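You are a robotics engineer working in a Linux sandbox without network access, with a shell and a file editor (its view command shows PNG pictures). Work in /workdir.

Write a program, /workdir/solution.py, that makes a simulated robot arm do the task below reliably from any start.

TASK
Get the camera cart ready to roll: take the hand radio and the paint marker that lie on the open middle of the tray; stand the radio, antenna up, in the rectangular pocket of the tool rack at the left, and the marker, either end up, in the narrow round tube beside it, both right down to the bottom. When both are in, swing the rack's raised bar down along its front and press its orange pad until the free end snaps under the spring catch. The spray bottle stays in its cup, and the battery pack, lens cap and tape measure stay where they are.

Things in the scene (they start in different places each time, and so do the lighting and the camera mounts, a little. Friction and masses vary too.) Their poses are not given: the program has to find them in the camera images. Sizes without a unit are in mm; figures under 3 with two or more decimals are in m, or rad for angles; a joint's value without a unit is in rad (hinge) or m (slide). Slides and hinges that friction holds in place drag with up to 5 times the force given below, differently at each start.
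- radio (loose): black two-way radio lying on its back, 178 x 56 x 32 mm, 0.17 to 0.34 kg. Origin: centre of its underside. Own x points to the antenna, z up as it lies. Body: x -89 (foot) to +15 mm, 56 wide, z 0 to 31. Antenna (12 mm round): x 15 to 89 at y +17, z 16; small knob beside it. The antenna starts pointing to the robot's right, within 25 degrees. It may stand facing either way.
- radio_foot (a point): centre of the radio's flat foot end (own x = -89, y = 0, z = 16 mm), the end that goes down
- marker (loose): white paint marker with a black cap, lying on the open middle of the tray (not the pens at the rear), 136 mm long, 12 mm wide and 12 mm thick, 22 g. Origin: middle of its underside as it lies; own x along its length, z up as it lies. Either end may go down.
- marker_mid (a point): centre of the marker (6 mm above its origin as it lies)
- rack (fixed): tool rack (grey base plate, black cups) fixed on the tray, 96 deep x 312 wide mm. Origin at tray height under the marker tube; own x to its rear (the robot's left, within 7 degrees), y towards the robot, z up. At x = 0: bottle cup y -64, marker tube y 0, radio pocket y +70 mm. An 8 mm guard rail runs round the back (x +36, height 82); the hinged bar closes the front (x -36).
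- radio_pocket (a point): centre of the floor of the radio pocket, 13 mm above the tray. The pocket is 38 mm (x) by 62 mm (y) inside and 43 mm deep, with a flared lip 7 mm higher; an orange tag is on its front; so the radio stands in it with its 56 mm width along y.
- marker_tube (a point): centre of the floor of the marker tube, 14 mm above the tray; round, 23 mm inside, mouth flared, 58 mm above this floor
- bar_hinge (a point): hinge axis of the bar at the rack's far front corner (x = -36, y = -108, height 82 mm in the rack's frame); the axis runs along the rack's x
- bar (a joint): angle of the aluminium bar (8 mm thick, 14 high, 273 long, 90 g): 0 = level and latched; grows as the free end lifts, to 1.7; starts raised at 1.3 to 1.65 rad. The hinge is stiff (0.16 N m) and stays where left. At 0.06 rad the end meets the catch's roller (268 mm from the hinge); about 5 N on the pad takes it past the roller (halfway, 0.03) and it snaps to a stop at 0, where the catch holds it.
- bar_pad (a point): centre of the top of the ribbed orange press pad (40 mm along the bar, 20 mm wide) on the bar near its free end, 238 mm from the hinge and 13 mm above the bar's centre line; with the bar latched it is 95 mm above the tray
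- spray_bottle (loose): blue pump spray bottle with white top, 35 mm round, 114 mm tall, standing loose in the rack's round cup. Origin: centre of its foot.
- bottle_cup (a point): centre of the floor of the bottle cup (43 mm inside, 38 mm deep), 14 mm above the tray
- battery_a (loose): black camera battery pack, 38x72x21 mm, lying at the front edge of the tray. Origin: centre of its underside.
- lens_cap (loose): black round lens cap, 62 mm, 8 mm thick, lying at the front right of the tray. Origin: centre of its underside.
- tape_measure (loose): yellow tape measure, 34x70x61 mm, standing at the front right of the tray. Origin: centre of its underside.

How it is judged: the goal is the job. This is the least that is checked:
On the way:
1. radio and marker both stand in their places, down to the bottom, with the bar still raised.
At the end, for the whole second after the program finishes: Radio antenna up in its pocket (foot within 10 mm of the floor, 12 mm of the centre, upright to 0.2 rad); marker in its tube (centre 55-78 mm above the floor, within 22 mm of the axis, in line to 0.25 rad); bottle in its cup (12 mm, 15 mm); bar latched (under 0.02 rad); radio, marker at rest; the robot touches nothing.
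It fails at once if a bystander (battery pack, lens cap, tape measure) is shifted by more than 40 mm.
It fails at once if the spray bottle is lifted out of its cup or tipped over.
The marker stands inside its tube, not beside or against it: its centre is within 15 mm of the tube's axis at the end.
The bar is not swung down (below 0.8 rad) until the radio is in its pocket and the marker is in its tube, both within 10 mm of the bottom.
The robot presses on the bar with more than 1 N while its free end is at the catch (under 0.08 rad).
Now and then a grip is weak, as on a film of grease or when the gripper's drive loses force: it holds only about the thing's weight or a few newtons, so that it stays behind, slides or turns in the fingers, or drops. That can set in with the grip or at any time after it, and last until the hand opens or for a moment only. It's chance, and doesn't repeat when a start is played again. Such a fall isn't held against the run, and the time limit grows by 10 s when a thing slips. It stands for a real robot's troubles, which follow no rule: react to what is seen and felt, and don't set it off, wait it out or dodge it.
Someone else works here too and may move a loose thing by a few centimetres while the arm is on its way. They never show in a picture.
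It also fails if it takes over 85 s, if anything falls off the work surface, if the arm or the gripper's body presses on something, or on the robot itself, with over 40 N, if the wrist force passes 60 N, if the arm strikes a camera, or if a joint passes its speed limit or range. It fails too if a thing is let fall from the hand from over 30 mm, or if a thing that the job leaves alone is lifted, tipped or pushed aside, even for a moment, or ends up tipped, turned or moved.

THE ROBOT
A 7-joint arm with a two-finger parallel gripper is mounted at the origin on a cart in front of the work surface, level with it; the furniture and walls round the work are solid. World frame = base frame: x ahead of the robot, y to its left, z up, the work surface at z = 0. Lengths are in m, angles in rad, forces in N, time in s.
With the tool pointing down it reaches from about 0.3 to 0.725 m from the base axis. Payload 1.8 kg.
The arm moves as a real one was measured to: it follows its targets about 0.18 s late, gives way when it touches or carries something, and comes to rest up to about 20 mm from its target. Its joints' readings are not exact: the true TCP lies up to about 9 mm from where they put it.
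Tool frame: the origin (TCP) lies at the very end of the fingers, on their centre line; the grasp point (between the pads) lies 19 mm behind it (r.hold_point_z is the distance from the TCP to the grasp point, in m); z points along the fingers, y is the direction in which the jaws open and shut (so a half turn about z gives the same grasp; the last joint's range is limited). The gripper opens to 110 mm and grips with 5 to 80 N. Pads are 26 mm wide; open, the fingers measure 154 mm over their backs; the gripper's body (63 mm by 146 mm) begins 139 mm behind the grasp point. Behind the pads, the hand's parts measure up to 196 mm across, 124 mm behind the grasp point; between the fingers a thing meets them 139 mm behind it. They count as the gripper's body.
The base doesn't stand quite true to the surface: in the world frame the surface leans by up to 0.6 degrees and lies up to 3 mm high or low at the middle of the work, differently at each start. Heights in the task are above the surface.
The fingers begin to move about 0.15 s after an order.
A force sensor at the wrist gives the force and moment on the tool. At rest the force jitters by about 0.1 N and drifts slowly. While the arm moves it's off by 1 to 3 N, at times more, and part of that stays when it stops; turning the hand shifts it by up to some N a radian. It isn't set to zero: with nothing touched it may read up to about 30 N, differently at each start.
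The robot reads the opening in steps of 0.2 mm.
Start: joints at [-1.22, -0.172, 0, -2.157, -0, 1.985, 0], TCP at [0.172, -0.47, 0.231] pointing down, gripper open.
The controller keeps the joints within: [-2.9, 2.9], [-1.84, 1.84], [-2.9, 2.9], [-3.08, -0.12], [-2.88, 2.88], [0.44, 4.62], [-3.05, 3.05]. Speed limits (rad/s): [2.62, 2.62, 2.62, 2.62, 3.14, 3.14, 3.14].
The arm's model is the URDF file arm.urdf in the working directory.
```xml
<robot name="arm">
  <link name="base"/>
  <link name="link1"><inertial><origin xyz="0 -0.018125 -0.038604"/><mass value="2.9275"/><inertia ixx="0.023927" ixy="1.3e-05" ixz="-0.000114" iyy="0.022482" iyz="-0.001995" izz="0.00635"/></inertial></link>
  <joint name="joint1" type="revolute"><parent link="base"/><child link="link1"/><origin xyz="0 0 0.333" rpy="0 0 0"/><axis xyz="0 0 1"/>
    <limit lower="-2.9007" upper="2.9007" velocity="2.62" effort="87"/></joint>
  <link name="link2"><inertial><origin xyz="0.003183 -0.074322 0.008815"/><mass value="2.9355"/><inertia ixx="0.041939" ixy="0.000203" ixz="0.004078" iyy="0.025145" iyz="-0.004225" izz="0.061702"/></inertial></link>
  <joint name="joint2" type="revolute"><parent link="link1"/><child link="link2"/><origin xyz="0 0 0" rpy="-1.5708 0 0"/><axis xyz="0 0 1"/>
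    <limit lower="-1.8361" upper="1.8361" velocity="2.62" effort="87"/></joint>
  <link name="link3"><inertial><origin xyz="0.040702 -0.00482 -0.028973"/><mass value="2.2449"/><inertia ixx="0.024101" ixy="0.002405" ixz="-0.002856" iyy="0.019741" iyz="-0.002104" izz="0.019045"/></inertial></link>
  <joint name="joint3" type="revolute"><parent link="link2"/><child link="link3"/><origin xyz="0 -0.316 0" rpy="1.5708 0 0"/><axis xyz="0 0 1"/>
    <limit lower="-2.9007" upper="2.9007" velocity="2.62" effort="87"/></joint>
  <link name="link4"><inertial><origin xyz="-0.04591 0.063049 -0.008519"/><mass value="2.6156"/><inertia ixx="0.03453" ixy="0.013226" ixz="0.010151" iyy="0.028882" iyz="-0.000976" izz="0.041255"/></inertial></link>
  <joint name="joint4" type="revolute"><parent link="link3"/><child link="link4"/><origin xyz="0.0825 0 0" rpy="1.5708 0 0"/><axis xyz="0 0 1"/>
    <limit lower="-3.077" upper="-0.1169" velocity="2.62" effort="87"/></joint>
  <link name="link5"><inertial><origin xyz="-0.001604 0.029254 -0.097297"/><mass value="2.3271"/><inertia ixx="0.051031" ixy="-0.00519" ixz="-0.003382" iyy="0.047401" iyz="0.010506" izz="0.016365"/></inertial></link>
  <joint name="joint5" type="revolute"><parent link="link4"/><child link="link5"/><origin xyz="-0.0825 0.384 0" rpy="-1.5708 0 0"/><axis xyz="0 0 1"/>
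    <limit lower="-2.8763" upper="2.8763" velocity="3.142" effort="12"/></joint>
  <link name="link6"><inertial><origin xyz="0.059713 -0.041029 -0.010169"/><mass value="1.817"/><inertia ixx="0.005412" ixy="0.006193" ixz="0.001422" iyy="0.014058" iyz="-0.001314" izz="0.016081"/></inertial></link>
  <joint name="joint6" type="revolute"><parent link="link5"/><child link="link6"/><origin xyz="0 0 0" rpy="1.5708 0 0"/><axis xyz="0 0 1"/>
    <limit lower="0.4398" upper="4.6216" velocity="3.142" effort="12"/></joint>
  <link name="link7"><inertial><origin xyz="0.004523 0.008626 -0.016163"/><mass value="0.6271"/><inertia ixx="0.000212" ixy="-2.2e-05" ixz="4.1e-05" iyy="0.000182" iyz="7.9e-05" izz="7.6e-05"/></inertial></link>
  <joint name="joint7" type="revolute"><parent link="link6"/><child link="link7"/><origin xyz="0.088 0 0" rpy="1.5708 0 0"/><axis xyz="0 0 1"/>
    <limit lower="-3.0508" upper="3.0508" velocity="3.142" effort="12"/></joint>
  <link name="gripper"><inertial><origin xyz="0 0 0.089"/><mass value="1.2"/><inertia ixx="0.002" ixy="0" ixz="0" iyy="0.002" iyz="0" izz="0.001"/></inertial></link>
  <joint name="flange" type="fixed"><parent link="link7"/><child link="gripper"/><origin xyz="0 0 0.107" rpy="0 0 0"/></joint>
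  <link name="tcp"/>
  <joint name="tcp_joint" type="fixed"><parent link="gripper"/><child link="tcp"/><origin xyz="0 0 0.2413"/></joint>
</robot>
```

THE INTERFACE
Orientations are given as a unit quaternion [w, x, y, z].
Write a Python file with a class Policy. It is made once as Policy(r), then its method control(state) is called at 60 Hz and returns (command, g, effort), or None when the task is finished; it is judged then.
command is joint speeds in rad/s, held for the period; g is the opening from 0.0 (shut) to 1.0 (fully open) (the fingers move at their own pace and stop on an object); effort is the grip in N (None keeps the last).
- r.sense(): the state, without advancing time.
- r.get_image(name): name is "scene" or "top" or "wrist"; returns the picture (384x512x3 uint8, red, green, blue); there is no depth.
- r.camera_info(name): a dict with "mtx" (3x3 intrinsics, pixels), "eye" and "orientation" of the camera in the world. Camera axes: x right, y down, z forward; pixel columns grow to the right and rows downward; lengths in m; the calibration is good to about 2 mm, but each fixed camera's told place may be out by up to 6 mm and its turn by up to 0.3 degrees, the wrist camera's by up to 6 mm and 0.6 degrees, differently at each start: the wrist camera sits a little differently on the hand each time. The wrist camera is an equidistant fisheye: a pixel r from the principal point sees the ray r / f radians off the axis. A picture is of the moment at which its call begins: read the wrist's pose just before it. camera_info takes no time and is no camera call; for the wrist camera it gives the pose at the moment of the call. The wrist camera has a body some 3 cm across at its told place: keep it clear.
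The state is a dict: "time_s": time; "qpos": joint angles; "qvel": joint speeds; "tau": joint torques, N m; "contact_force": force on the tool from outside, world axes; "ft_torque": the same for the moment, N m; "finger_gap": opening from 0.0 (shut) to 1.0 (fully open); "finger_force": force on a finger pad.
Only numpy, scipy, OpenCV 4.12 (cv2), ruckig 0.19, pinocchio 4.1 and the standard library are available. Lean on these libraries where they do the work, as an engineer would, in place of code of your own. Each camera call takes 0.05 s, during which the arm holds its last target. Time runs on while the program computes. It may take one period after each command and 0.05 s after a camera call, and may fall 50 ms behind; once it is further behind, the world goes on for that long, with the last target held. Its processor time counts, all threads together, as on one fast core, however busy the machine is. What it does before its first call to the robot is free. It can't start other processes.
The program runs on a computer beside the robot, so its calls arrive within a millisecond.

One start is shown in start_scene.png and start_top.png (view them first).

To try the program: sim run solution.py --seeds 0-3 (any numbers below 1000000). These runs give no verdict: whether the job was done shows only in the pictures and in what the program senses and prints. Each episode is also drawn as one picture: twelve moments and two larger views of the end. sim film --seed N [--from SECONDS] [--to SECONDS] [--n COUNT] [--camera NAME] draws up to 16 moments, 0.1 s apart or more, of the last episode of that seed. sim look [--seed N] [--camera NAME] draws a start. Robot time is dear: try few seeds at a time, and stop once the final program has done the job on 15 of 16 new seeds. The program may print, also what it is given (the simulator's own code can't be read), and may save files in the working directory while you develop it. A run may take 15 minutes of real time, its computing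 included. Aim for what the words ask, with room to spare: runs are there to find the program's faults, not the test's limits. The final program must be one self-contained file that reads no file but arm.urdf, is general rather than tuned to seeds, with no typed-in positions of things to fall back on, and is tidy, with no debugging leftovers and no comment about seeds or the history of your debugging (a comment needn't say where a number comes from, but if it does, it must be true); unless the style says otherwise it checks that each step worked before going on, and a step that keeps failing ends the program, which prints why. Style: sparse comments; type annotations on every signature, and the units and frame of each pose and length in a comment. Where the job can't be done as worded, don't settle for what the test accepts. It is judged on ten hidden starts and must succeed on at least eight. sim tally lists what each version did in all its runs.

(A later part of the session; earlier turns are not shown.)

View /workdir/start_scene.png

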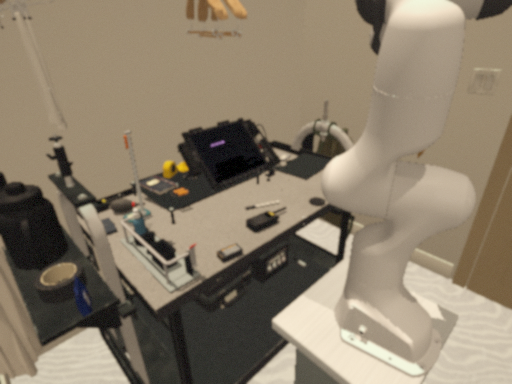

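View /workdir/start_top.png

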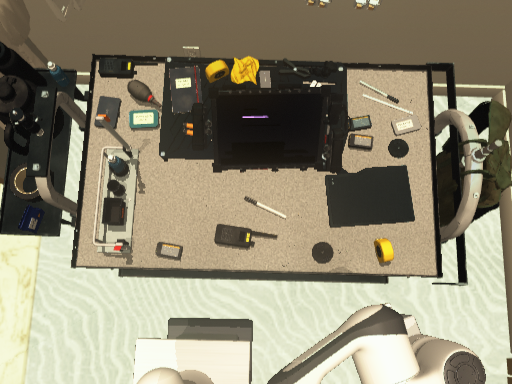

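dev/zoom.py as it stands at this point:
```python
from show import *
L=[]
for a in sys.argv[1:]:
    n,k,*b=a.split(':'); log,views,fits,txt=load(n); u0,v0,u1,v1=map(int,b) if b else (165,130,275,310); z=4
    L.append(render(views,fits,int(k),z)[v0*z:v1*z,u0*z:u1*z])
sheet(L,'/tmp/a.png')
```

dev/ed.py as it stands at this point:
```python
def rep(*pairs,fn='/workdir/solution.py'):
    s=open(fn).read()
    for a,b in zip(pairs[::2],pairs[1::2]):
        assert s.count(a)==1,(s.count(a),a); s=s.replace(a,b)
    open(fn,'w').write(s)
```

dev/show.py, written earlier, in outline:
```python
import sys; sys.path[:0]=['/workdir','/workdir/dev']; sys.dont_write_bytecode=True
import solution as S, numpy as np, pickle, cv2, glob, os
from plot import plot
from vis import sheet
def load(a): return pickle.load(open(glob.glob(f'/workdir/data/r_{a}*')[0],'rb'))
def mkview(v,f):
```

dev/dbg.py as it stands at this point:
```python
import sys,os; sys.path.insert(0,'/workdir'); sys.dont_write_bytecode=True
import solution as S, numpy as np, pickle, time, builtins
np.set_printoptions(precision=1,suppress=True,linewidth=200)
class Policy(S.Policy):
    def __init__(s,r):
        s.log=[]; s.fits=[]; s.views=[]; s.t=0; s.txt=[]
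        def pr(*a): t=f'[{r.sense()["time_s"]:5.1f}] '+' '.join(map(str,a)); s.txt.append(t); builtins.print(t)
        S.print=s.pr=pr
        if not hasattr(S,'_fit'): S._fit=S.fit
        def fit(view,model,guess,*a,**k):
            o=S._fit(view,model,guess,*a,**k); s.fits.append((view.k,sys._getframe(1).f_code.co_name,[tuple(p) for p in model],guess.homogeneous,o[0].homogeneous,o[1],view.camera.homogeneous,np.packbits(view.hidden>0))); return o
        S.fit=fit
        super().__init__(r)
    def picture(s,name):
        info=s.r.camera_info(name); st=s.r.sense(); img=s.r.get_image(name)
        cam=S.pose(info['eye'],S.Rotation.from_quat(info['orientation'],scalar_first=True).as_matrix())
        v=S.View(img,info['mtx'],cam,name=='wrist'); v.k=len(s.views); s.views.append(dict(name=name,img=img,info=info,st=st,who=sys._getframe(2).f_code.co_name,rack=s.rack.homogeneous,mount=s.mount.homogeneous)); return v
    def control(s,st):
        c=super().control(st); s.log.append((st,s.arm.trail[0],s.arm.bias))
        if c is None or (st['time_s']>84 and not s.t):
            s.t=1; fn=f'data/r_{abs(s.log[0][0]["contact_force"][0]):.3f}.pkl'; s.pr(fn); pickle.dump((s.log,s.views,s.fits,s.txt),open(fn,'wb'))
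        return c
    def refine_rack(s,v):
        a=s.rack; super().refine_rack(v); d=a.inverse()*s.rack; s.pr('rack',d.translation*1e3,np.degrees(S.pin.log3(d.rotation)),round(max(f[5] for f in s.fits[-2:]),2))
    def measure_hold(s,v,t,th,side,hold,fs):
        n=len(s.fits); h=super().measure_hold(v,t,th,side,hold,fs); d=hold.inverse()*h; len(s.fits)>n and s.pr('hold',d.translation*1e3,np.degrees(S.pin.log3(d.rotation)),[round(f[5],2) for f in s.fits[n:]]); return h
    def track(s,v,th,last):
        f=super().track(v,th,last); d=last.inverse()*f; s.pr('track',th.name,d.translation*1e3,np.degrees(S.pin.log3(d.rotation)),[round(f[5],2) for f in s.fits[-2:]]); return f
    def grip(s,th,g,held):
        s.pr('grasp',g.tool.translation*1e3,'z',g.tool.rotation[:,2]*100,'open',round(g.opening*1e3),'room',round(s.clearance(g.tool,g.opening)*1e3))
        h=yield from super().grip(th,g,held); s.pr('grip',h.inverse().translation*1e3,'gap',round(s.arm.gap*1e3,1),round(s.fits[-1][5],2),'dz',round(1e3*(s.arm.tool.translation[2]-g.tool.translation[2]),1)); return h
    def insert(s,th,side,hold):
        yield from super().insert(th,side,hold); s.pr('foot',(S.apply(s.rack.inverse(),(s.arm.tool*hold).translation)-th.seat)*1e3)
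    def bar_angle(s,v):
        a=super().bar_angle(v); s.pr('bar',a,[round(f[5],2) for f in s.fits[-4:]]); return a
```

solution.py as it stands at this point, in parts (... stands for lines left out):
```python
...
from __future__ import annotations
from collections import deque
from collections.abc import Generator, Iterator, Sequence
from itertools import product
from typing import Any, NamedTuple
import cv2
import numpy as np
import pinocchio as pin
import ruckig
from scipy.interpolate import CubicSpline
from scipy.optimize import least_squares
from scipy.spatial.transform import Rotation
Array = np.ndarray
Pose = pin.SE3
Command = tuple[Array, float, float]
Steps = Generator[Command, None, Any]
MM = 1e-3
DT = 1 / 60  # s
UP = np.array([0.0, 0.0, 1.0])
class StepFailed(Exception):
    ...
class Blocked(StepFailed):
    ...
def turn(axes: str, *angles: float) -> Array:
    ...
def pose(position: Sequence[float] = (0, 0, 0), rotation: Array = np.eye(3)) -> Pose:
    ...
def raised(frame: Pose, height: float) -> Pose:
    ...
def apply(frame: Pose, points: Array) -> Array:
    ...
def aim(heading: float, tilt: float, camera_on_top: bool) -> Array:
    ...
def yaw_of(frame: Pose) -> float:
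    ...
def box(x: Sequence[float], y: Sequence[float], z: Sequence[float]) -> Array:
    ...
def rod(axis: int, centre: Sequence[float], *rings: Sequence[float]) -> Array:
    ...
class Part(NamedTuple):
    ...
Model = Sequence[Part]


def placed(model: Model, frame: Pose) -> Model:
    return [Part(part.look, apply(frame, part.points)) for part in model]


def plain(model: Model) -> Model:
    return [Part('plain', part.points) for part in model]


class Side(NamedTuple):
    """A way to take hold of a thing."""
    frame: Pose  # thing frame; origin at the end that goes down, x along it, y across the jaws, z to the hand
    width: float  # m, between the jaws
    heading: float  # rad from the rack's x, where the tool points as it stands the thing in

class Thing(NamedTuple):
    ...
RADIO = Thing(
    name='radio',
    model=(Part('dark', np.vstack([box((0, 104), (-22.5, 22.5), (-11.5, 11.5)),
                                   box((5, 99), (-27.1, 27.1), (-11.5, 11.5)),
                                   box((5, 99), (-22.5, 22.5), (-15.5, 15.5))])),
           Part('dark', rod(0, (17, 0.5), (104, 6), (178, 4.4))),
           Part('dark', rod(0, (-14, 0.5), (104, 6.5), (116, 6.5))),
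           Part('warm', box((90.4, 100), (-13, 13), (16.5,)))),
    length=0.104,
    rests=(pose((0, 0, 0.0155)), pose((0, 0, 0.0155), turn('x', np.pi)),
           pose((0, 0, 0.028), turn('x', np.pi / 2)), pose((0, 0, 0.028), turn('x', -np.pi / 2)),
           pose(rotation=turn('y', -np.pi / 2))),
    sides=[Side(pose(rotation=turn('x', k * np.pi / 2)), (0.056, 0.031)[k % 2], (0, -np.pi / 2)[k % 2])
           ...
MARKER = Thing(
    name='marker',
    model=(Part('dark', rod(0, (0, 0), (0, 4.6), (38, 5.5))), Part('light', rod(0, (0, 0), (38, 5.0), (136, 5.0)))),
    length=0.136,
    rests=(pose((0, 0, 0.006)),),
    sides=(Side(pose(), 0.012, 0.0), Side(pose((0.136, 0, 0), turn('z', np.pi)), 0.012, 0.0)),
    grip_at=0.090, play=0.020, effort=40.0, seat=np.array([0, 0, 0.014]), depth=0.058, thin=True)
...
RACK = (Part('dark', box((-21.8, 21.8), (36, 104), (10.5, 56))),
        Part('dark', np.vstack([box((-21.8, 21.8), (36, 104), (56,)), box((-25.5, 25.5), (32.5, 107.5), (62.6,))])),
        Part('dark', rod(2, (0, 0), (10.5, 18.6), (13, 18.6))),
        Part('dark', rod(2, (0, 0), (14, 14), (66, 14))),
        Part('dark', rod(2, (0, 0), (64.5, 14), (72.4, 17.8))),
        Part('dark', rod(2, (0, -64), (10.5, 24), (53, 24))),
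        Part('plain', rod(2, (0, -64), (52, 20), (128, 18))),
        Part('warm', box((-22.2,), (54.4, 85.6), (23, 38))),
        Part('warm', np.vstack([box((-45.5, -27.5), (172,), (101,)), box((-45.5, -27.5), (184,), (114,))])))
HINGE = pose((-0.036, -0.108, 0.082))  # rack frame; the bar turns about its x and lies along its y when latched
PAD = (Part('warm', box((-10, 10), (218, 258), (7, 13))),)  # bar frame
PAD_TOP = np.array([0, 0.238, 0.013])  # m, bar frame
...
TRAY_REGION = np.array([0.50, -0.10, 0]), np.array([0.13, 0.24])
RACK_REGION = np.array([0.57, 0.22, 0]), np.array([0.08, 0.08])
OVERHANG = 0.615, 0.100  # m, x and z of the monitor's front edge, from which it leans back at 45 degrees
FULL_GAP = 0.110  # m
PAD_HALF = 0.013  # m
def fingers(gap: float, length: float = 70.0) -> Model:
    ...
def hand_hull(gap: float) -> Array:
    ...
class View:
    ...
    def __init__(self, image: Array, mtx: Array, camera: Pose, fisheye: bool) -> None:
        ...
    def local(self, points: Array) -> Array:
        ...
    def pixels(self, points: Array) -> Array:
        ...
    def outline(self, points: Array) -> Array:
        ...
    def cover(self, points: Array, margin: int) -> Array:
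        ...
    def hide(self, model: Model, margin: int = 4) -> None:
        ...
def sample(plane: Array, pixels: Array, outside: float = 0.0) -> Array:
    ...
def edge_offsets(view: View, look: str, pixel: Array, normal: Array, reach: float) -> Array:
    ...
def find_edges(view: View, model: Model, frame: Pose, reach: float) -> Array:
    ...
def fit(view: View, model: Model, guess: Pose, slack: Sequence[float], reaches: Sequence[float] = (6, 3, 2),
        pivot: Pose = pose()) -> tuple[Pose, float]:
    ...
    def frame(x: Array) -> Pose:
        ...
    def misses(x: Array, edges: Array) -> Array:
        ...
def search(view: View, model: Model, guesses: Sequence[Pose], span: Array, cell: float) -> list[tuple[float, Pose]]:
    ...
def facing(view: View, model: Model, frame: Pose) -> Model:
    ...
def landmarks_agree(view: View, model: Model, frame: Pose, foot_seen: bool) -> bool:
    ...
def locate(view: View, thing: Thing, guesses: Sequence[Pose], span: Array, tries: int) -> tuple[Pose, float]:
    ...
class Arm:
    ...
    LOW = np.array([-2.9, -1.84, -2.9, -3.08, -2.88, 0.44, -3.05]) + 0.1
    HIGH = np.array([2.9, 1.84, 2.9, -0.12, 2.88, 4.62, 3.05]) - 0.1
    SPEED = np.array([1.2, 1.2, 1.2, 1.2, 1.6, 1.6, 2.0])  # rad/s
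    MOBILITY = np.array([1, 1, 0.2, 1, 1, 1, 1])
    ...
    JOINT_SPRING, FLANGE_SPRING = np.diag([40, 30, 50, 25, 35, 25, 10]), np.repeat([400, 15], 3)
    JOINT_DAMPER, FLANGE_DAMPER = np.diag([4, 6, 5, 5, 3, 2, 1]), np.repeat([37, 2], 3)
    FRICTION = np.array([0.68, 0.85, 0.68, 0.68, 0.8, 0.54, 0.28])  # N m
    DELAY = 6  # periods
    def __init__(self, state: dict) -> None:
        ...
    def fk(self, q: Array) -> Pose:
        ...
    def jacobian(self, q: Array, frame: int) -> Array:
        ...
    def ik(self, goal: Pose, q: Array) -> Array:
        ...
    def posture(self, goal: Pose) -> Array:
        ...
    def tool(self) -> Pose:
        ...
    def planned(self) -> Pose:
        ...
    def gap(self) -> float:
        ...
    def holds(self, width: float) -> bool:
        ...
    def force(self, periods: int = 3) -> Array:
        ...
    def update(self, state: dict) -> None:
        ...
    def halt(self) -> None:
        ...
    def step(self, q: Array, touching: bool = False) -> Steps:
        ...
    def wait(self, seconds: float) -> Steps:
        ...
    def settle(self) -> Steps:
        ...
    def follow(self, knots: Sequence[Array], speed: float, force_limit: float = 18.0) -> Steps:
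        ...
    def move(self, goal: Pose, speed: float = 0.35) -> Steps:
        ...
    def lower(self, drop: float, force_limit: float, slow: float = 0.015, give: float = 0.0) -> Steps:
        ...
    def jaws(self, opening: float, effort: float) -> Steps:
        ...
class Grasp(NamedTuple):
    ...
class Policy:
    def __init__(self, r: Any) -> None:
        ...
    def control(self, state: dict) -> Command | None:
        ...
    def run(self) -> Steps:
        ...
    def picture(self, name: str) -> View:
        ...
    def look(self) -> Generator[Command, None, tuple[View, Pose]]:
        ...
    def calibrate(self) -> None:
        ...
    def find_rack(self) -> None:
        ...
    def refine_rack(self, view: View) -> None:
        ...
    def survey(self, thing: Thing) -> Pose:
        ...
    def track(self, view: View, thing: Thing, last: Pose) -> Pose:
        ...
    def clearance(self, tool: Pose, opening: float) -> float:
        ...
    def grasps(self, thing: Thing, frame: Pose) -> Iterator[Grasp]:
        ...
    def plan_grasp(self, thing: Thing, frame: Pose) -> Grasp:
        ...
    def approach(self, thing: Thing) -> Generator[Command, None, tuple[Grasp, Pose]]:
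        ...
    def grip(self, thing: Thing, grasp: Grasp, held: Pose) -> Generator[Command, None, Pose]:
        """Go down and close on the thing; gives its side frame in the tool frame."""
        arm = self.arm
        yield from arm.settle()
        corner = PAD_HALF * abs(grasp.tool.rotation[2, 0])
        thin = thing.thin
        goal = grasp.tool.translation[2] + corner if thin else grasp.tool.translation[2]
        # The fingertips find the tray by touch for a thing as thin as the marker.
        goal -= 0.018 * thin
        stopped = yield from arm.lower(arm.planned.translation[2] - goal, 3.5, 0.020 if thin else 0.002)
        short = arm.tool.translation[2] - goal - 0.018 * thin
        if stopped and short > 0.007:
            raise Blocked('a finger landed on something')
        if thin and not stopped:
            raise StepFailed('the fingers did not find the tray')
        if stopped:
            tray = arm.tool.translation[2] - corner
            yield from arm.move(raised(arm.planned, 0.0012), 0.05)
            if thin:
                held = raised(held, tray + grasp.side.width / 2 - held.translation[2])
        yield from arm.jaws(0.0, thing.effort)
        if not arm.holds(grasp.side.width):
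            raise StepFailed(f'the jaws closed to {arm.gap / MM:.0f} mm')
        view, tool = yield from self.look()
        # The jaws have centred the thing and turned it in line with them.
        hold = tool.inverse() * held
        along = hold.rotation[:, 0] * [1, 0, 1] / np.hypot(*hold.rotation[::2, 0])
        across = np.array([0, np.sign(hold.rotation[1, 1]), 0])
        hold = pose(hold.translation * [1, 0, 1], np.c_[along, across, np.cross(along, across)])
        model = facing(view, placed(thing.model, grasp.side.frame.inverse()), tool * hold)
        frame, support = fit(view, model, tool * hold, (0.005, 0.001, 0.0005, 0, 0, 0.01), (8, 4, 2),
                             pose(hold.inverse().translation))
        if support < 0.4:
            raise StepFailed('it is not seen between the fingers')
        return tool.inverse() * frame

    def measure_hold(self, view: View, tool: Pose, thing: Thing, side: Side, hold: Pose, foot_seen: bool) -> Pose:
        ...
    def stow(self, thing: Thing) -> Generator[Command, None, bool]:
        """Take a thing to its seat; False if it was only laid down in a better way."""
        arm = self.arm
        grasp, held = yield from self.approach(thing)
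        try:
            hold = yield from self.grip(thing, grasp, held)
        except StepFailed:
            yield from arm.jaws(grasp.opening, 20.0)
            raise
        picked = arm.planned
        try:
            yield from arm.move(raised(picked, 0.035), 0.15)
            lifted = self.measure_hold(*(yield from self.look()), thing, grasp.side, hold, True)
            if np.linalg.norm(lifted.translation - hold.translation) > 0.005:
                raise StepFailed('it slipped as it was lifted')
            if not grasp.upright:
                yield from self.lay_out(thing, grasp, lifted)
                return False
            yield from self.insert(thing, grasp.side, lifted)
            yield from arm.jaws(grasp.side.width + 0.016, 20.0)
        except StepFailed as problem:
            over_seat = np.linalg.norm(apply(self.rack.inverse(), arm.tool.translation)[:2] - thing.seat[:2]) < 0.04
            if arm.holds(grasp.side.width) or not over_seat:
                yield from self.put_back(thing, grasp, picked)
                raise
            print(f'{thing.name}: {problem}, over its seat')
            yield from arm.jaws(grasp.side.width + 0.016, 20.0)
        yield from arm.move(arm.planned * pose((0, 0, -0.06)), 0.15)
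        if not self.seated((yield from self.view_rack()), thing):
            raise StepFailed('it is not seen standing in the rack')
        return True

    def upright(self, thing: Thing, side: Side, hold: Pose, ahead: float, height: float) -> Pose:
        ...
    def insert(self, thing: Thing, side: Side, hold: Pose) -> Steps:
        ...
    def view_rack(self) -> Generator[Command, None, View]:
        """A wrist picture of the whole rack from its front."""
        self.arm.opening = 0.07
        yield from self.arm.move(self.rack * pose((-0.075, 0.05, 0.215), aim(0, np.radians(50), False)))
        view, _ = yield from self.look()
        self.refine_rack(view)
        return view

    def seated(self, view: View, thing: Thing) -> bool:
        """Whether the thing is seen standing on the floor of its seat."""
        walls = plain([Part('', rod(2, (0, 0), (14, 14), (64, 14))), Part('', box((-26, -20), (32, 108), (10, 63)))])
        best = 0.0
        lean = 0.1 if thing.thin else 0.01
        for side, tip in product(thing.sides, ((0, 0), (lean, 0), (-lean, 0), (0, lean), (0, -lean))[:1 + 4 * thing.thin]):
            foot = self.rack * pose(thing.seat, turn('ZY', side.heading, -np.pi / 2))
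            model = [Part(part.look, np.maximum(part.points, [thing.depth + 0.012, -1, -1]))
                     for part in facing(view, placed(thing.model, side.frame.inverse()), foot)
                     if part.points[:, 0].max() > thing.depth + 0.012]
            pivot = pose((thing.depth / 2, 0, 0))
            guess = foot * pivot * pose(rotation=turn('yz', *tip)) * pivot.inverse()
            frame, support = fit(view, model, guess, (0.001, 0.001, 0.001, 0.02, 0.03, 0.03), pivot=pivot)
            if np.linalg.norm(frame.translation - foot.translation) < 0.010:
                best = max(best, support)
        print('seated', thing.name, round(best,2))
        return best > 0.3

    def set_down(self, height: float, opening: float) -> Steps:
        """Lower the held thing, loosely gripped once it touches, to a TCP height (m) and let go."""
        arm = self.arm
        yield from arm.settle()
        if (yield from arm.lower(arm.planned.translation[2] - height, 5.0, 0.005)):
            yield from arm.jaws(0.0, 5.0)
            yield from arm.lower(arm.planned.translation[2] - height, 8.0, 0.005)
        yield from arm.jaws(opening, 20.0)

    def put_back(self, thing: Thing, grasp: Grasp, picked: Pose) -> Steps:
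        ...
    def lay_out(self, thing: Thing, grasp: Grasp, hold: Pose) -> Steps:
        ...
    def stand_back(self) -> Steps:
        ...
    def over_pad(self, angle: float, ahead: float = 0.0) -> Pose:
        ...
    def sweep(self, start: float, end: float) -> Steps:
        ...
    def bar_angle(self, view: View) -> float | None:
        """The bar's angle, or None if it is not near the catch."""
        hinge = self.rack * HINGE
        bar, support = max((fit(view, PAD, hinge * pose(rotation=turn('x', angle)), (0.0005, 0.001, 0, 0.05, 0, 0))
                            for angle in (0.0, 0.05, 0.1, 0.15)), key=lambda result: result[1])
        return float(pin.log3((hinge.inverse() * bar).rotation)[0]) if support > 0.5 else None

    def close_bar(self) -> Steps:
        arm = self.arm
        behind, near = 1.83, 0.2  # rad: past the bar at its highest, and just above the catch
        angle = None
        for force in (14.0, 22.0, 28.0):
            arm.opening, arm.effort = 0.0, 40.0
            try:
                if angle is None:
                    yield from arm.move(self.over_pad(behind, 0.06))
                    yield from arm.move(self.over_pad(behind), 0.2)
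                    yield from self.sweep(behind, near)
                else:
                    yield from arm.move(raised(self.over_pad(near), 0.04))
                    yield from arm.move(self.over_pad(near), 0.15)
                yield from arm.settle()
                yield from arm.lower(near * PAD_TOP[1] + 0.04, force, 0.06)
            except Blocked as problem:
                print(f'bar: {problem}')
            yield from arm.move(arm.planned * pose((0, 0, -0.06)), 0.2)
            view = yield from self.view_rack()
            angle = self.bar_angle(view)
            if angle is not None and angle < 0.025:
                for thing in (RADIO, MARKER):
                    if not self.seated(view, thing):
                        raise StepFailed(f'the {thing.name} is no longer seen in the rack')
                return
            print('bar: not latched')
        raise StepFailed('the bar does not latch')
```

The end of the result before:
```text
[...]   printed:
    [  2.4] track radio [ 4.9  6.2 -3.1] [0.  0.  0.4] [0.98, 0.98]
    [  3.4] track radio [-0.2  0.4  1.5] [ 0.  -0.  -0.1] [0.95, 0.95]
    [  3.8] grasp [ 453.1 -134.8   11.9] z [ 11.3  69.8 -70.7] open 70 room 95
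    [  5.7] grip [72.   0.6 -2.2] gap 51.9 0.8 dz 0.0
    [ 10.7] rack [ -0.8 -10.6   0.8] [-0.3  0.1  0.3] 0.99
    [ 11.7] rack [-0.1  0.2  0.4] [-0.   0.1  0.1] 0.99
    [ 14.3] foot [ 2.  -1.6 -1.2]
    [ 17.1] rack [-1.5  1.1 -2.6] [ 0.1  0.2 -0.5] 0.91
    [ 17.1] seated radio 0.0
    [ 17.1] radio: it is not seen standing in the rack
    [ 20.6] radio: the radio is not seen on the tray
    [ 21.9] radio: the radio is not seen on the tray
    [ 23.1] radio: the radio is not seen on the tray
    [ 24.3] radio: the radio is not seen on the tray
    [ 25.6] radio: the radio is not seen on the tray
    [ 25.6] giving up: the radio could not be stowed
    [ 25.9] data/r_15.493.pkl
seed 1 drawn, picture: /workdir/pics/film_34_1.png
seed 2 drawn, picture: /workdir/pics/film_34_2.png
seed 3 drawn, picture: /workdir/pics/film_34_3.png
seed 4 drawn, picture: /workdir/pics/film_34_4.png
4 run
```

```bash
cd /workdir; python3 dev/zoom.py 1.978:10:110:50:330:260 1.978:20:110:50:330:260 15.493:10:110:50:330:260 0.512:20:110:50:330:260 0.512:10:110:50:330:260 0.512:20:300:50:450:260;  sed -i 's/$//' dev/zoom.py
```

View /tmp/a.png

View /workdir/pics/film_34_2.png

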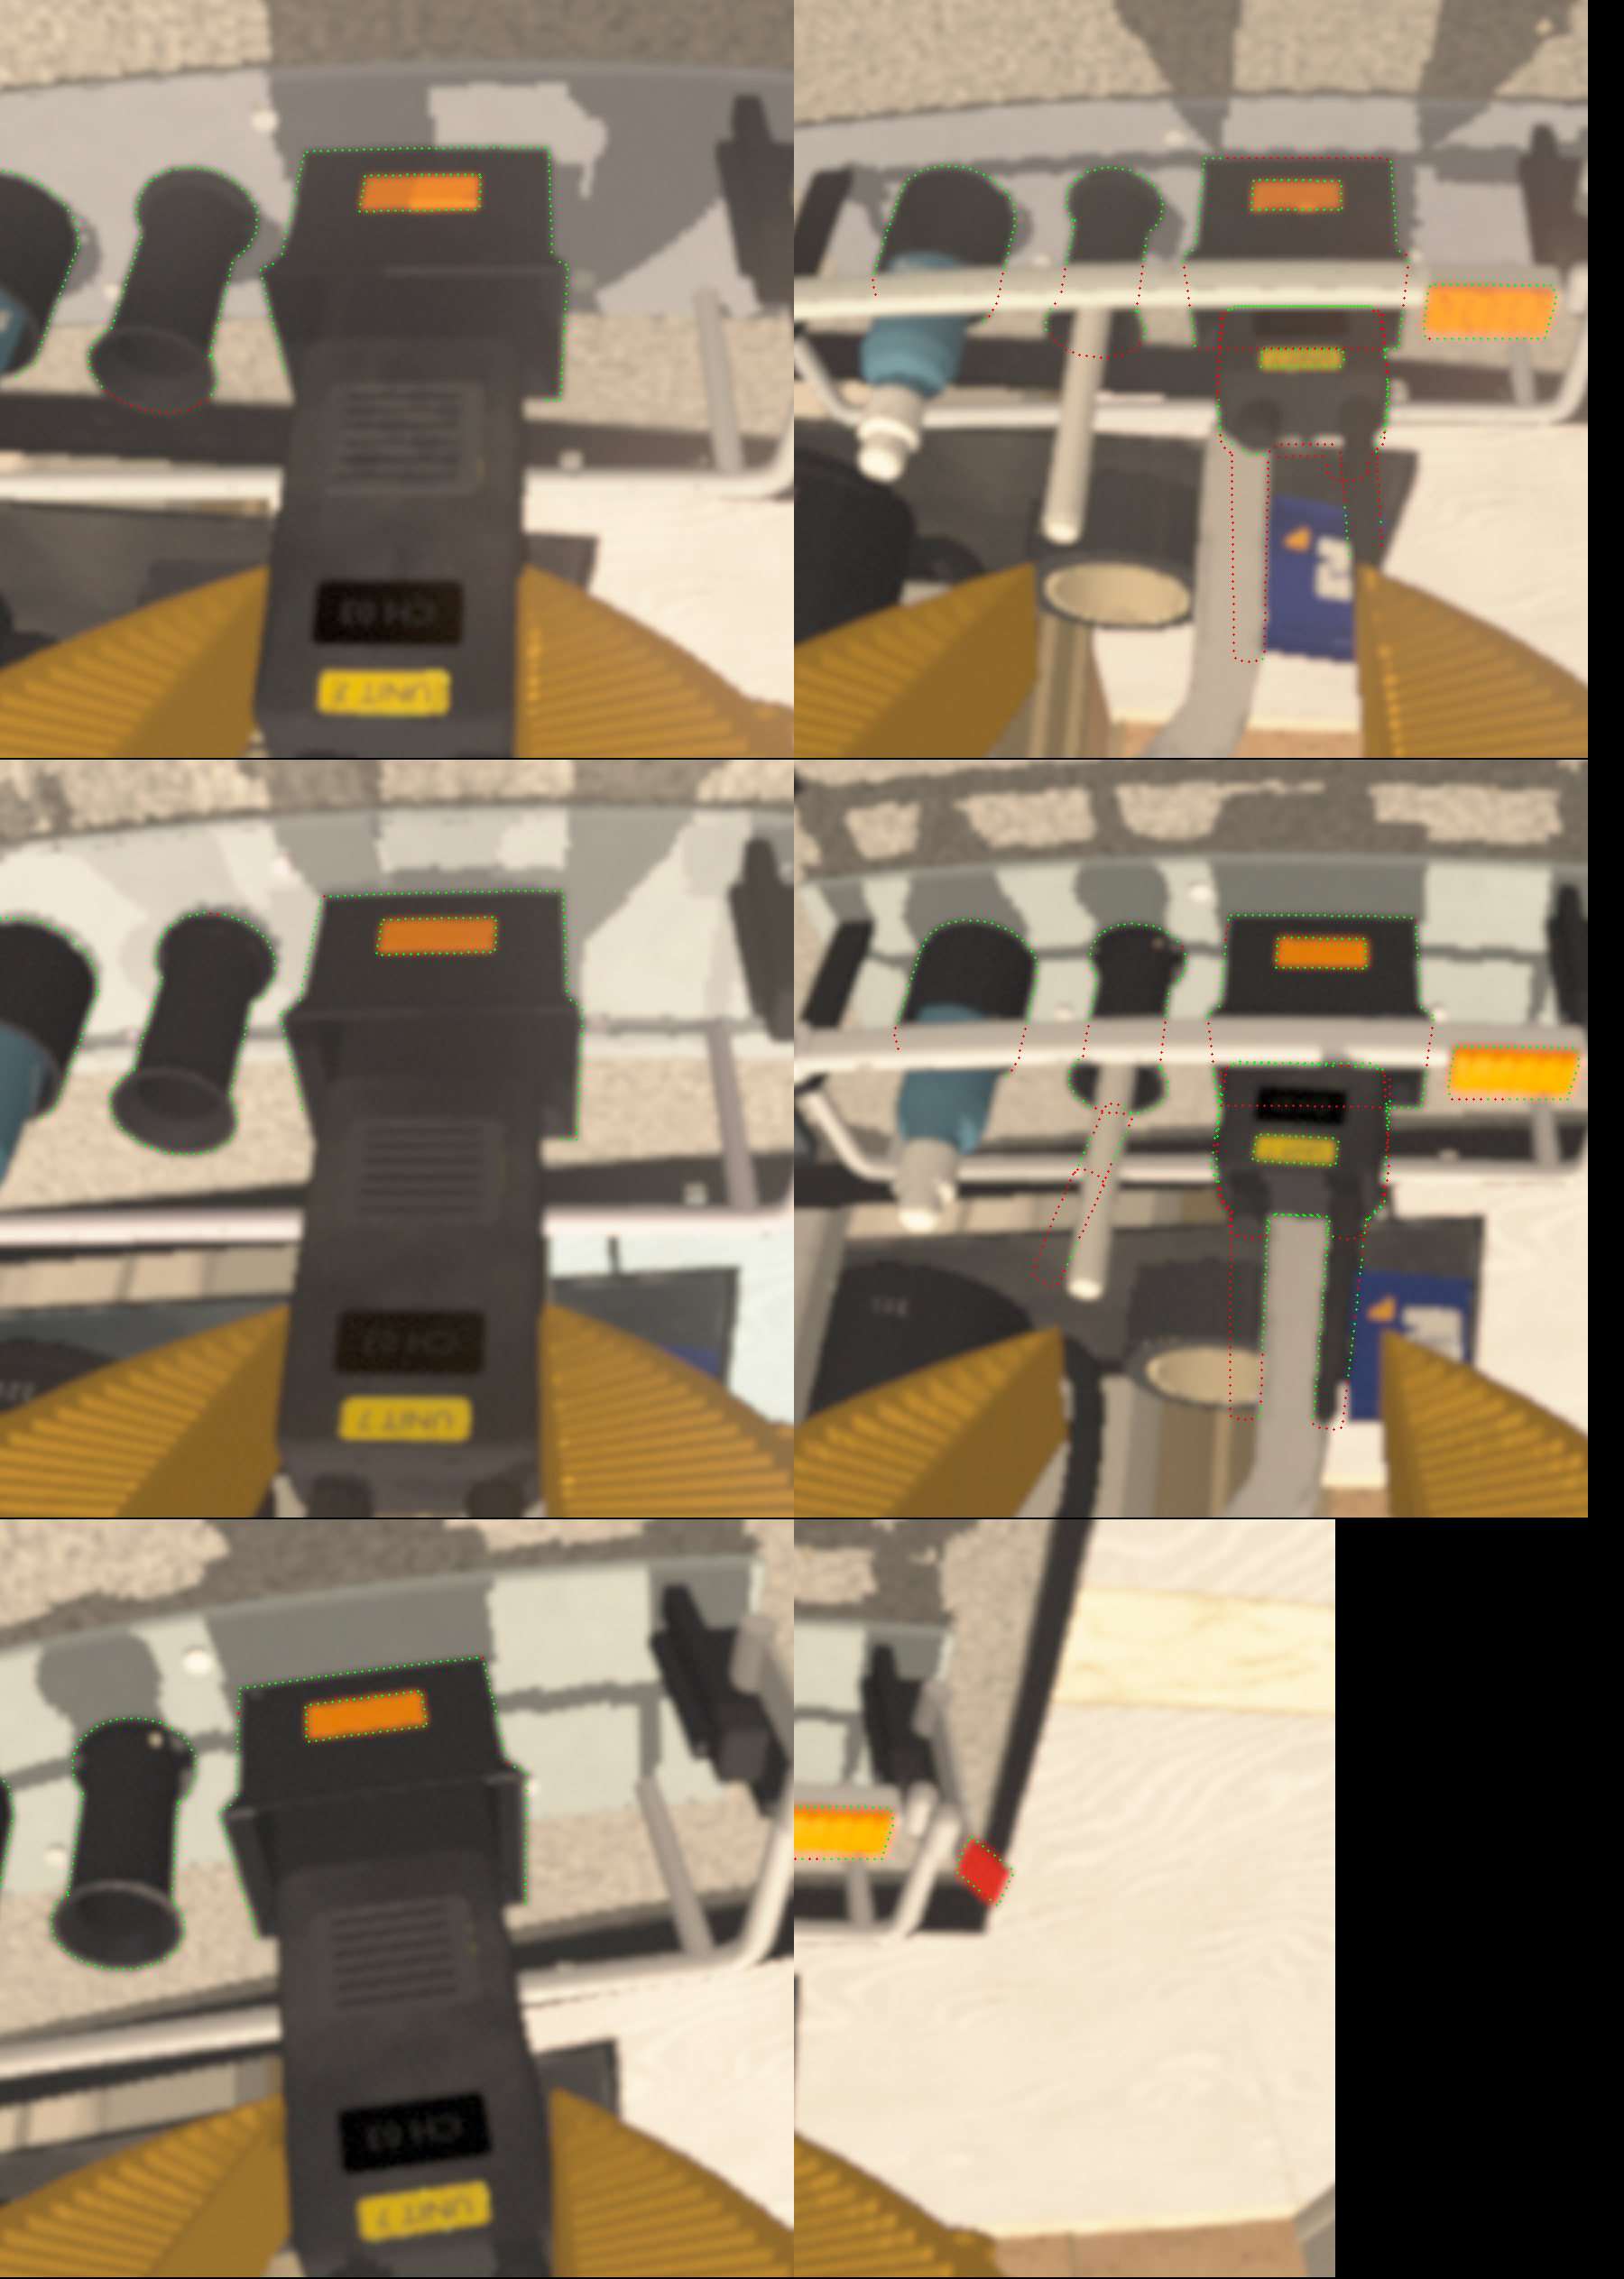

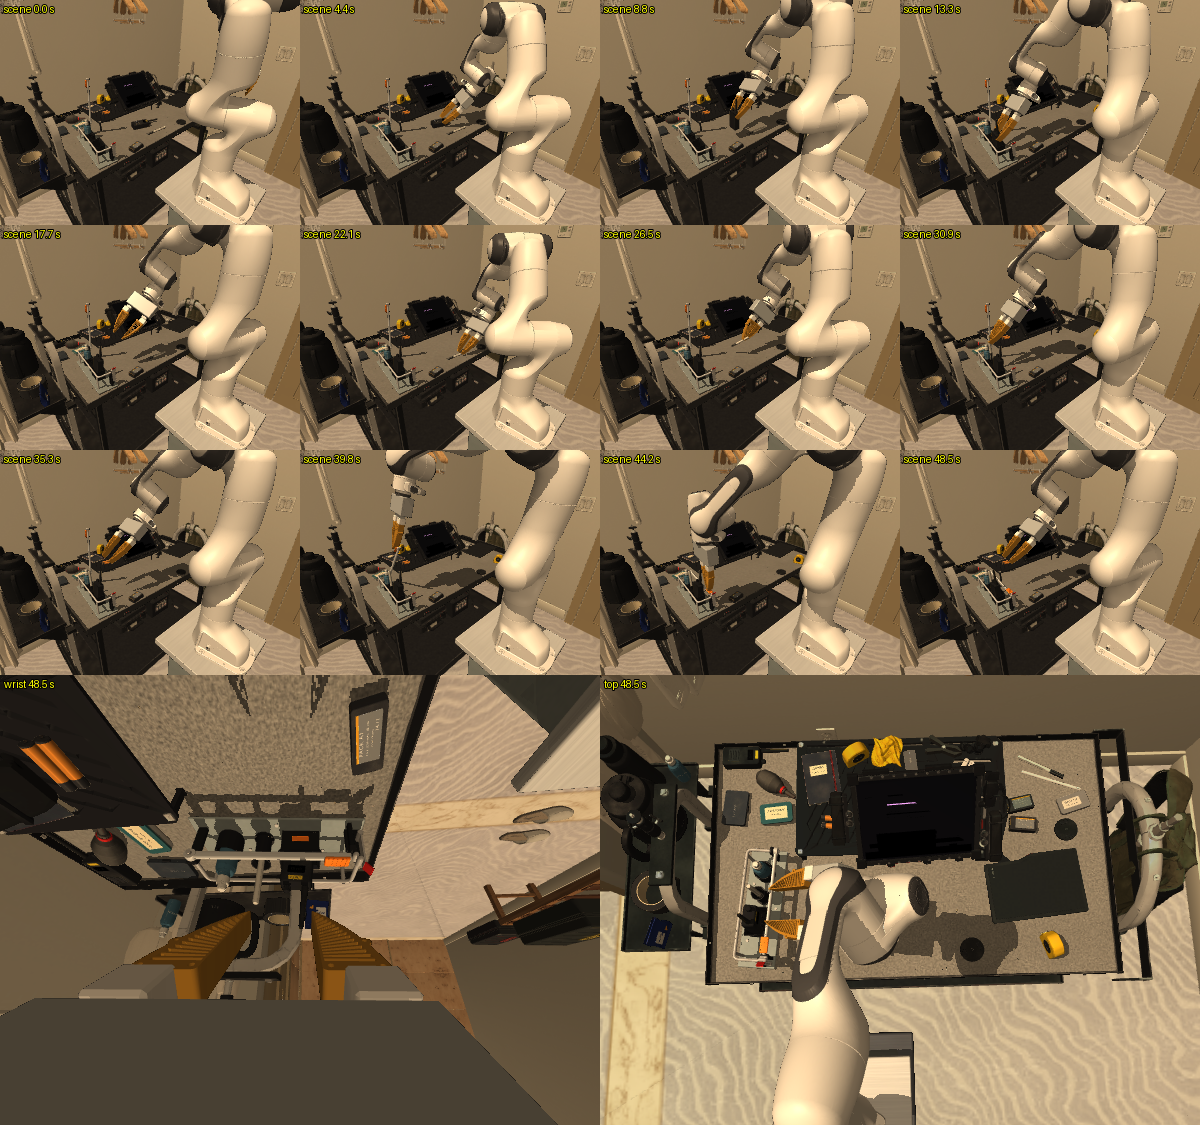

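```bash
cd /workdir; python3 - <<'E'
import sys; sys.path.insert(0,'dev')
from ed import rep
s=open('solution.py').read()
def between(a,b): return s[s.index(a):s.index(b)]
rep(between("    def seated(","    def set_down("),'''    def seated(self, view: View, thing: Thing, side: Side) -> bool:
        """Whether the thing is seen standing on the floor of its seat, give or take a lean."""
        foot = self.rack * pose(thing.seat, turn('ZY', side.heading, -np.pi / 2))
        model = facing(view, placed(thing.model, side.frame.inverse()), foot)
        if thing.thin:
            lip = np.array([thing.depth + 0.005, -1, -1])
            model = [Part(look, np.maximum(points, lip)) for look, points in model if points[:, 0].max() > lip[0]]
            leans = (-0.11, 0, 0.11)
        else:
            # The black body has little outline against the shelf behind, but it hides the bright rail.
            rail = view.pixels(apply(self.rack, RAIL))[None]
            hidden = sample(view.cover(apply(foot, model[0].points * [1, 0.7, 1]), 1), rail) > 0
            shade = sample(view.shade, rail)
            if not hidden.any() or np.median(shade[hidden]) > 0.6 * np.median(shade[~hidden]):
                return False
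            model = [part for part in model if part.look == 'warm']
            leans = (-0.06, 0, 0.06)
        pivot = pose((thing.depth / 2, 0, 0))
        guesses = (foot * pivot * pose(rotation=turn('yz', *lean)) * pivot.inverse() for lean in product(leans, leans))
        return not model or any(fit(view, model, guess, (0, 0, 0, 0, 0.02, 0.02), (5, 2), pivot)[1] > 0.45
                                for guess in guesses)

''',
"(0.0005, 0.001, 0, 0.05, 0, 0)","(0, 0, 0, 0.05, 0, 0)",
"PAD_TOP = ","RAIL = np.linspace((0.036, -0.02, 0.082), (0.036, 0.15, 0.082), 50)  # m, rack frame\nPAD_TOP = ",
"self.seated((yield from self.view_rack()), thing):","self.seated((yield from self.view_rack()), thing, grasp.side):",
"""                for thing in (RADIO, MARKER):
                    if not self.seated(view, thing):
                        raise StepFailed(f'the {thing.name} is no longer seen in the rack')
""","",
"            view = yield from self.view_rack()\n            angle = self.bar_angle(view)\n","            angle = self.bar_angle((yield from self.view_rack()))\n",
"""def plain(model: Model) -> Model:
    return [Part('plain', part.points) for part in model]


""","",
between("        # The jaws have centred","        if support < 0.4:\n            raise StepFailed('it is not seen between"),'''        # The jaws have centred the thing and turned it, wholly or partly, in line with them.
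        hold = tool.inverse() * held
        centre = pose(hold.inverse().translation * [1, 0, 0])
        hold = pose((0, -(hold * centre).translation[1], 0)) * hold
        model = facing(view, placed(thing.model, grasp.side.frame.inverse()), tool * hold)
        up = held.rotation[2]
        skew = np.arctan2(*(np.sign(hold.rotation[1, 1]) * np.cross(hold.rotation[1], [0, 1, 0]) @ up * -1, abs(hold.rotation[1, 1])))
        slack = np.r_[0.005 * (1 - np.abs(up)), 0.05 * np.abs(up)].round(4)
        frame, support = max((fit(view, model, tool * hold * centre * pose(rotation=pin.exp3(up * skew * share))
                                  * centre.inverse(), slack, (8, 4, 2), centre) for share in (0.3, 1)),
                             key=lambda result: result[1])
''')
rep(s[0:0]+"        skew = np.arctan2(*(np.sign(hold.rotation[1, 1]) * np.cross(hold.rotation[1], [0, 1, 0]) @ up * -1, abs(hold.rotation[1, 1])))\n",
"        skew = np.arcsin(np.cross([0, np.sign(hold.rotation[1, 1]), 0], hold.rotation[1]) @ up)\n")
E
cat > dev/t_seat.py <<'E'
from show import *
import types
os.chdir('/workdir')
for f in sorted(glob.glob('data/r_*')):
    log,views,fits,txt=pickle.load(open(f,'rb')); out=[]
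    for k,v in enumerate(views):
        F=[x for x in fits if x[0]==k and len(x[2])==9]
        if v['who']=='view_rack' and F:
            F=max(F,key=lambda x:x[5]); V=mkview(v,F); P=S.Policy.__new__(S.Policy); P.rack=S.Pose(F[4]); sup=[]; f0=S.fit
            def fit(*a): o=f0(*a); sup.append(round(o[1],2)); return o
            S.fit=fit; r=P.seated(V,S.RADIO,S.RADIO.sides[0]); a=max(sup,default=0); sup.clear(); m=P.seated(V,S.MARKER,S.MARKER.sides[0]); b=max(sup); sup.clear(); m2=P.seated(V,S.MARKER,S.MARKER.sides[1]); c=max(sup); S.fit=f0
            an=P.bar_angle(V); out.append(f'{k}: R{int(r)} {a} M{int(m)} {b} rev{int(m2)} {c} bar {an and round(an,3)}')
    print(f[5:],' | '.join(out))
E
python3 dev/t_seat.py
```

```text
r_0.512.pkl 11: R1 1.0 M0 0.13 rev0 0.17 bar None | 19: R1 1.0 M1 0.47 rev0 0.28 bar None | 20: R1 1.0 M1 0.63 rev0 0.27 bar 0.005
r_1.978.pkl 11: R1 1.0 M0 0.11 rev0 0.14 bar None | 19: R1 0.97 M1 0.61 rev0 0.33 bar None | 20: R1 1.0 M1 0.57 rev0 0.33 bar 0.008
r_15.493.pkl 11: R1 1.0 M0 0.14 rev0 0.16 bar None
r_6.228.pkl 11: R1 1.0 M0 0.24 rev0 0.16 bar None | 19: R1 1.0 M1 0.56 rev0 0.23 bar None | 20: R1 1.0 M1 0.51 rev0 0.21 bar 0.004
r_6.854.pkl
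```

```bash
cd /workdir; python3 - <<'E'
import sys; sys.path.insert(0,'dev')
from ed import rep
rep("(5, 2), pivot)[1] > 0.45","(7, 3, 2), pivot)[1] > 0.36")
rep("def refine_rack(s,v):\n        a=s.rack; super().refine_rack(v); d=a.inverse()*s.rack; s.pr(","def seated(s,v,th,side):\n        n=len(s.fits); r=super().seated(v,th,side); s.pr('seated',r,[round(f[5],2) for f in s.fits[n:]]); return r\n    def refine_rack(s,v):\n        a=s.rack; super().refine_rack(v); d=a.inverse()*s.rack; (np.abs(d.translation).max()>.005 or max(f[5] for f in s.fits[-2:])<.7) and s.pr(",
"d=last.inverse()*f; s.pr(","d=last.inverse()*f; (np.abs(d.translation).max()>.015 or max(f[5] for f in s.fits[-2:])<.7) and s.pr(",fn='dev/dbg.py')
E
sim run dev/dbg.py --seeds 4-11 | grep -v drawn
```

```text
seed 4: ran (48.21 s, 0.12 s of it while the program computed)
  peaks (forces smoothed over 0.04 s; joint_speed as a share of its limit): {'wrist_N': 16.99, 'joint_speed': 0.63}
  printed:
    [  3.8] grasp [ 453.1 -134.8   11.9] z [ 11.3  69.8 -70.7] open 70 room 95
    [  5.7] grip [72.1  0.6 -2. ] gap 51.9 0.8 dz 0.0
    [ 10.7] rack [ -0.8 -10.7   0.8] [-0.3  0.1  0.3] 0.98
    [ 14.3] foot [ 2.  -1.6 -1.2]
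    [ 16.9] seated True [1.0]
    [ 20.9] grasp [ 531.1 -144.7    4. ] z [ 16.8  68.7 -70.7] open 32 room 41
    [ 23.8] grip [89.3  0.2  3.5] gap 8.0 0.76 dz 7.0
    [ 32.5] foot [ 2.4 -1.2  3.7]
    [ 35.0] seated True [0.08, 0.61]
    [ 46.5] bar 0.0020139837255411666 [0.57, 0.55, 0.02, 0.0]
    [ 46.5] done
    [ 46.8] data/r_15.493.pkl
seed 5: ran (42.7 s, 0.12 s of it while the program computed)
  peaks (forces smoothed over 0.04 s; joint_speed as a share of its limit): {'wrist_N': 3.84, 'joint_speed': 0.64}
  printed:
    [  3.7] grasp [543.1 -78.5   9.2] z [ 19.3  68.  -70.7] open 70 room 14
    [  5.7] grip [71.3  0.8 -2.1] gap 51.9 0.82 dz -0.1
    [ 10.6] rack [-0.7 -6.4  1.1] [-0.9 -0.  -0.2] 0.99
    [ 14.2] foot [ 1.9 -1.2 -0.2]
    [ 16.9] seated True [1.0]
    [ 19.5] marker: it is not where it was seen
    [ 23.5] marker: it is not where it was seen
    [ 27.5] track marker [-94.9 -91.8   0. ] [ 0.  -0.  -1.2] [0.65, 0.14]
    [ 29.0] marker: it is not where it was seen
    [ 33.1] marker: it is not where it was seen
    [ 37.1] marker: it is not where it was seen
    [ 41.0] marker: it is not where it was seen
    [ 41.0] giving up: the marker could not be stowed
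    [ 41.4] data/r_3.039.pkl
seed 6: ran (48.03 s, 0.12 s of it while the program computed)
  peaks (forces smoothed over 0.04 s; joint_speed as a share of its limit): {'wrist_N': 17.9, 'joint_speed': 0.63}
  printed:
    [  3.7] grasp [530.1 -77.8  11.2] z [  5.2  70.5 -70.7] open 74 room 9
    [  5.6] grip [72.6  1.4 -2. ] gap 52.6 0.81 dz -0.0
    [ 10.6] rack [-2.1 -6.   1.2] [-0.7  0.  -0.6] 0.99
    [ 14.2] foot [ 1.9 -0.8 -0.6]
    [ 16.8] seated True [1.0]
    [ 20.9] grasp [ 445.2 -229.9    4. ] z [  1.1  70.7 -70.7] open 32 room 99
    [ 23.8] grip [87.6  0.4  3.7] gap 8.0 0.82 dz 6.7
    [ 32.5] foot [ 1.8 -0.8  2.7]
    [ 35.1] seated True [0.59]
    [ 46.4] bar 0.0033090558473700266 [0.58, 0.5, 0.11, 0.0]
    [ 46.4] done
    [ 46.6] data/r_6.912.pkl
seed 7: ran (60.58 s, 0.14 s of it while the program computed)
  peaks (forces smoothed over 0.04 s; joint_speed as a share of its limit): {'wrist_N': 17.5, 'joint_speed': 0.63}
  printed:
    [  3.8] grasp [ 453.9 -145.2   11.2] z [ 17.8  68.4 -70.7] open 70 room 101
    [  5.7] grip [71.1  0.7 -2.1] gap 51.7 0.83 dz -0.1
    [ 10.7] rack [-4.5 -5.5  3.7] [-1.1 -0.  -0. ] 0.99
    [ 14.4] foot [ 2.1 -1.4  0.8]
    [ 17.0] seated True [1.0]
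    [ 21.0] grasp [ 530.2 -190.7    4. ] z [  9.7  70.  -70.7] open 32 room 31
    [ 24.2] grip [91.5  1.   3.5] gap 9.5 0.84 dz 4.8
    [ 27.2] marker: it slipped out of the fingers
    [ 32.7] grasp [ 528.8 -190.5    4. ] z [  9.3  70.1 -70.7] open 32 room 31
    [ 35.9] grip [92.4  0.9  3.6] gap 5.7 0.79 dz 3.2
    [ 44.7] foot [ 2.2 -0.1  0.9]
    [ 47.3] seated True [0.68]
    [ 58.9] bar 0.013940557493793488 [0.54, 0.54, 0.02, 0.0]
    [ 58.9] done
    [ 59.2] data/r_3.690.pkl
seed 8: ran (58.27 s, 0.07 s of it while the program computed)
  peaks (forces smoothed over 0.04 s; joint_speed as a share of its limit): {'wrist_N': 17.0, 'joint_speed': 0.63}; upsets: ['radio was moved 16 mm at 1.5 s']
  printed:
    [  3.7] grasp [ 547.5 -168.3    9.8] z [ 18.9  68.1 -70.7] open 70 room 9
    [  5.6] grip [71.6  0.5 -1.9] gap 51.7 0.86 dz 0.1
    [ 10.6] rack [-0.6 -5.6 -2.7] [-0.5  0.1  0.1] 0.95
    [ 14.3] foot [ 1.9 -1.5  0.9]
    [ 16.9] seated True [1.0]
    [ 20.9] grasp [ 432.7 -187.4    4. ] z [ 15.1  69.1 -70.7] open 32 room 138
    [ 24.2] grip [92.3  0.9  3.6] gap 10.8 0.85 dz 3.8
    [ 25.2] marker: it slipped out of the fingers
    [ 30.6] grasp [ 433.4 -187.6    4. ] z [ 14.7  69.2 -70.7] open 32 room 137
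    [ 33.8] grip [93.2  0.8  3.8] gap 5.6 0.78 dz 2.2
    [ 42.6] foot [ 2.1 -0.5  1.6]
    [ 45.1] seated True [0.75]
    [ 56.7] bar 0.0031722669095677657 [0.55, 0.5, 0.02, 0.0]
    [ 56.7] done
    [ 57.0] data/r_0.263.pkl
seed 9: ran (46.73 s, 0.07 s of it while the program computed)
  peaks (forces smoothed over 0.04 s; joint_speed as a share of its limit): {'wrist_N': 4.63, 'joint_speed': 0.63}; upsets: ['radio was moved 22 mm at 1.5 s']
  printed:
    [  2.3] track radio [ 26.1 -15.   -2.2] [ 0.  -0.  -0.2] [0.99, 0.99]
    [  3.7] grasp [ 518.7 -110.    10.9] z [ 25.5  66.  -70.7] open 70 room 46
    [  5.6] grip [71.3  0.5 -2.2] gap 51.6 0.91 dz -0.2
    [ 10.6] rack [-7.3  3.4 -3.5] [-0.1  1.  -0.3] 0.99
    [ 14.3] foot [ 2.4 -1.3  0.7]
    [ 16.9] seated True [1.0]
    [ 20.5] marker: it is not where it was seen
    [ 25.4] marker: it is not where it was seen
    [ 30.3] marker: it is not where it was seen
    [ 35.1] marker: it is not where it was seen
    [ 40.0] marker: it is not where it was seen
    [ 45.1] marker: it is not where it was seen
    [ 45.1] giving up: the marker could not be stowed
    [ 45.4] data/r_6.877.pkl
seed 10: stopped at 85.00 s: out of time (85.0 s, 0.45 s of it while the program computed)
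  peaks (forces smoothed over 0.04 s; joint_speed as a share of its limit): {'wrist_N': 15.85, 'joint_speed': 0.64}
  printed:
    [  3.8] grasp [448.6 -81.3  12.2] z [ 16.3  68.8 -70.7] open 70 room 105
    [  5.7] grip [71.4  0.8 -2.1] gap 50.6 0.91 dz -0.1
    [ 10.7] rack [-5.2 -5.   1.3] [-0.3 -0.   0.1] 1.0
    [ 14.4] foot [ 1.9 -1.6 -0.5]
    [ 17.0] seated True [1.0]
    [ 20.8] grasp [ 545.8 -104.9    4. ] z [  3.3 -57.3 -81.9] open 32 room 13
    [ 23.6] grip [88.1  0.5  2. ] gap 5.7 1.0 dz 6.1
    [ 32.7] marker: it has turned or slid in the fingers
    [ 41.9] grasp [ 547.3 -104.8    4. ] z [  2.2 -57.3 -81.9] open 32 room 11
    [ 44.7] grip [88.   0.5  2. ] gap 5.7 0.99 dz 6.1
    [ 53.7] marker: it has turned or slid in the fingers
    [ 61.2] grasp [ 542.3 -150.2    4. ] z [ -1.3  57.3 -81.9] open 32 room 12
    [ 64.3] grip [90.4  1.2  1.8] gap 5.9 0.69 dz 2.9
    [ 73.0] foot [ 1.8 -1.8  1.6]
    [ 75.6] seated True [0.76]
    [ 84.0] data/r_4.420.pkl
seed 11: ran (48.53 s, 0.12 s of it while the program computed)
  peaks (forces smoothed over 0.04 s; joint_speed as a share of its limit): {'wrist_N': 18.08, 'joint_speed': 0.63}
  printed:
    [  3.8] grasp [ 454.2 -124.8    5.7] z [ 10.1  70.  -70.7] open 70 room 92
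    [  5.8] grip [71.3  0.7 -2. ] gap 51.9 0.93 dz -0.0
    [ 10.8] rack [  1.9 -15.   -5.2] [-1.1  0.1 -0.1] 0.97
    [ 14.5] foot [ 2.6 -1.6 -0.1]
    [ 17.1] seated True [1.0]
    [ 21.2] grasp [ 540.8 -216.3    4. ] z [  1.1  57.3 -81.9] open 32 room 16
    [ 24.4] grip [92.7  0.3  1.8] gap 8.0 0.78 dz 0.5
    [ 33.1] foot [ 1.9 -1.   2.9]
    [ 35.7] seated True [0.62]
    [ 46.9] bar 0.014380167119896144 [0.67, 0.59, 0.1, 0.0]
    [ 46.9] done
    [ 47.2] data/r_10.313.pkl
8 run
```

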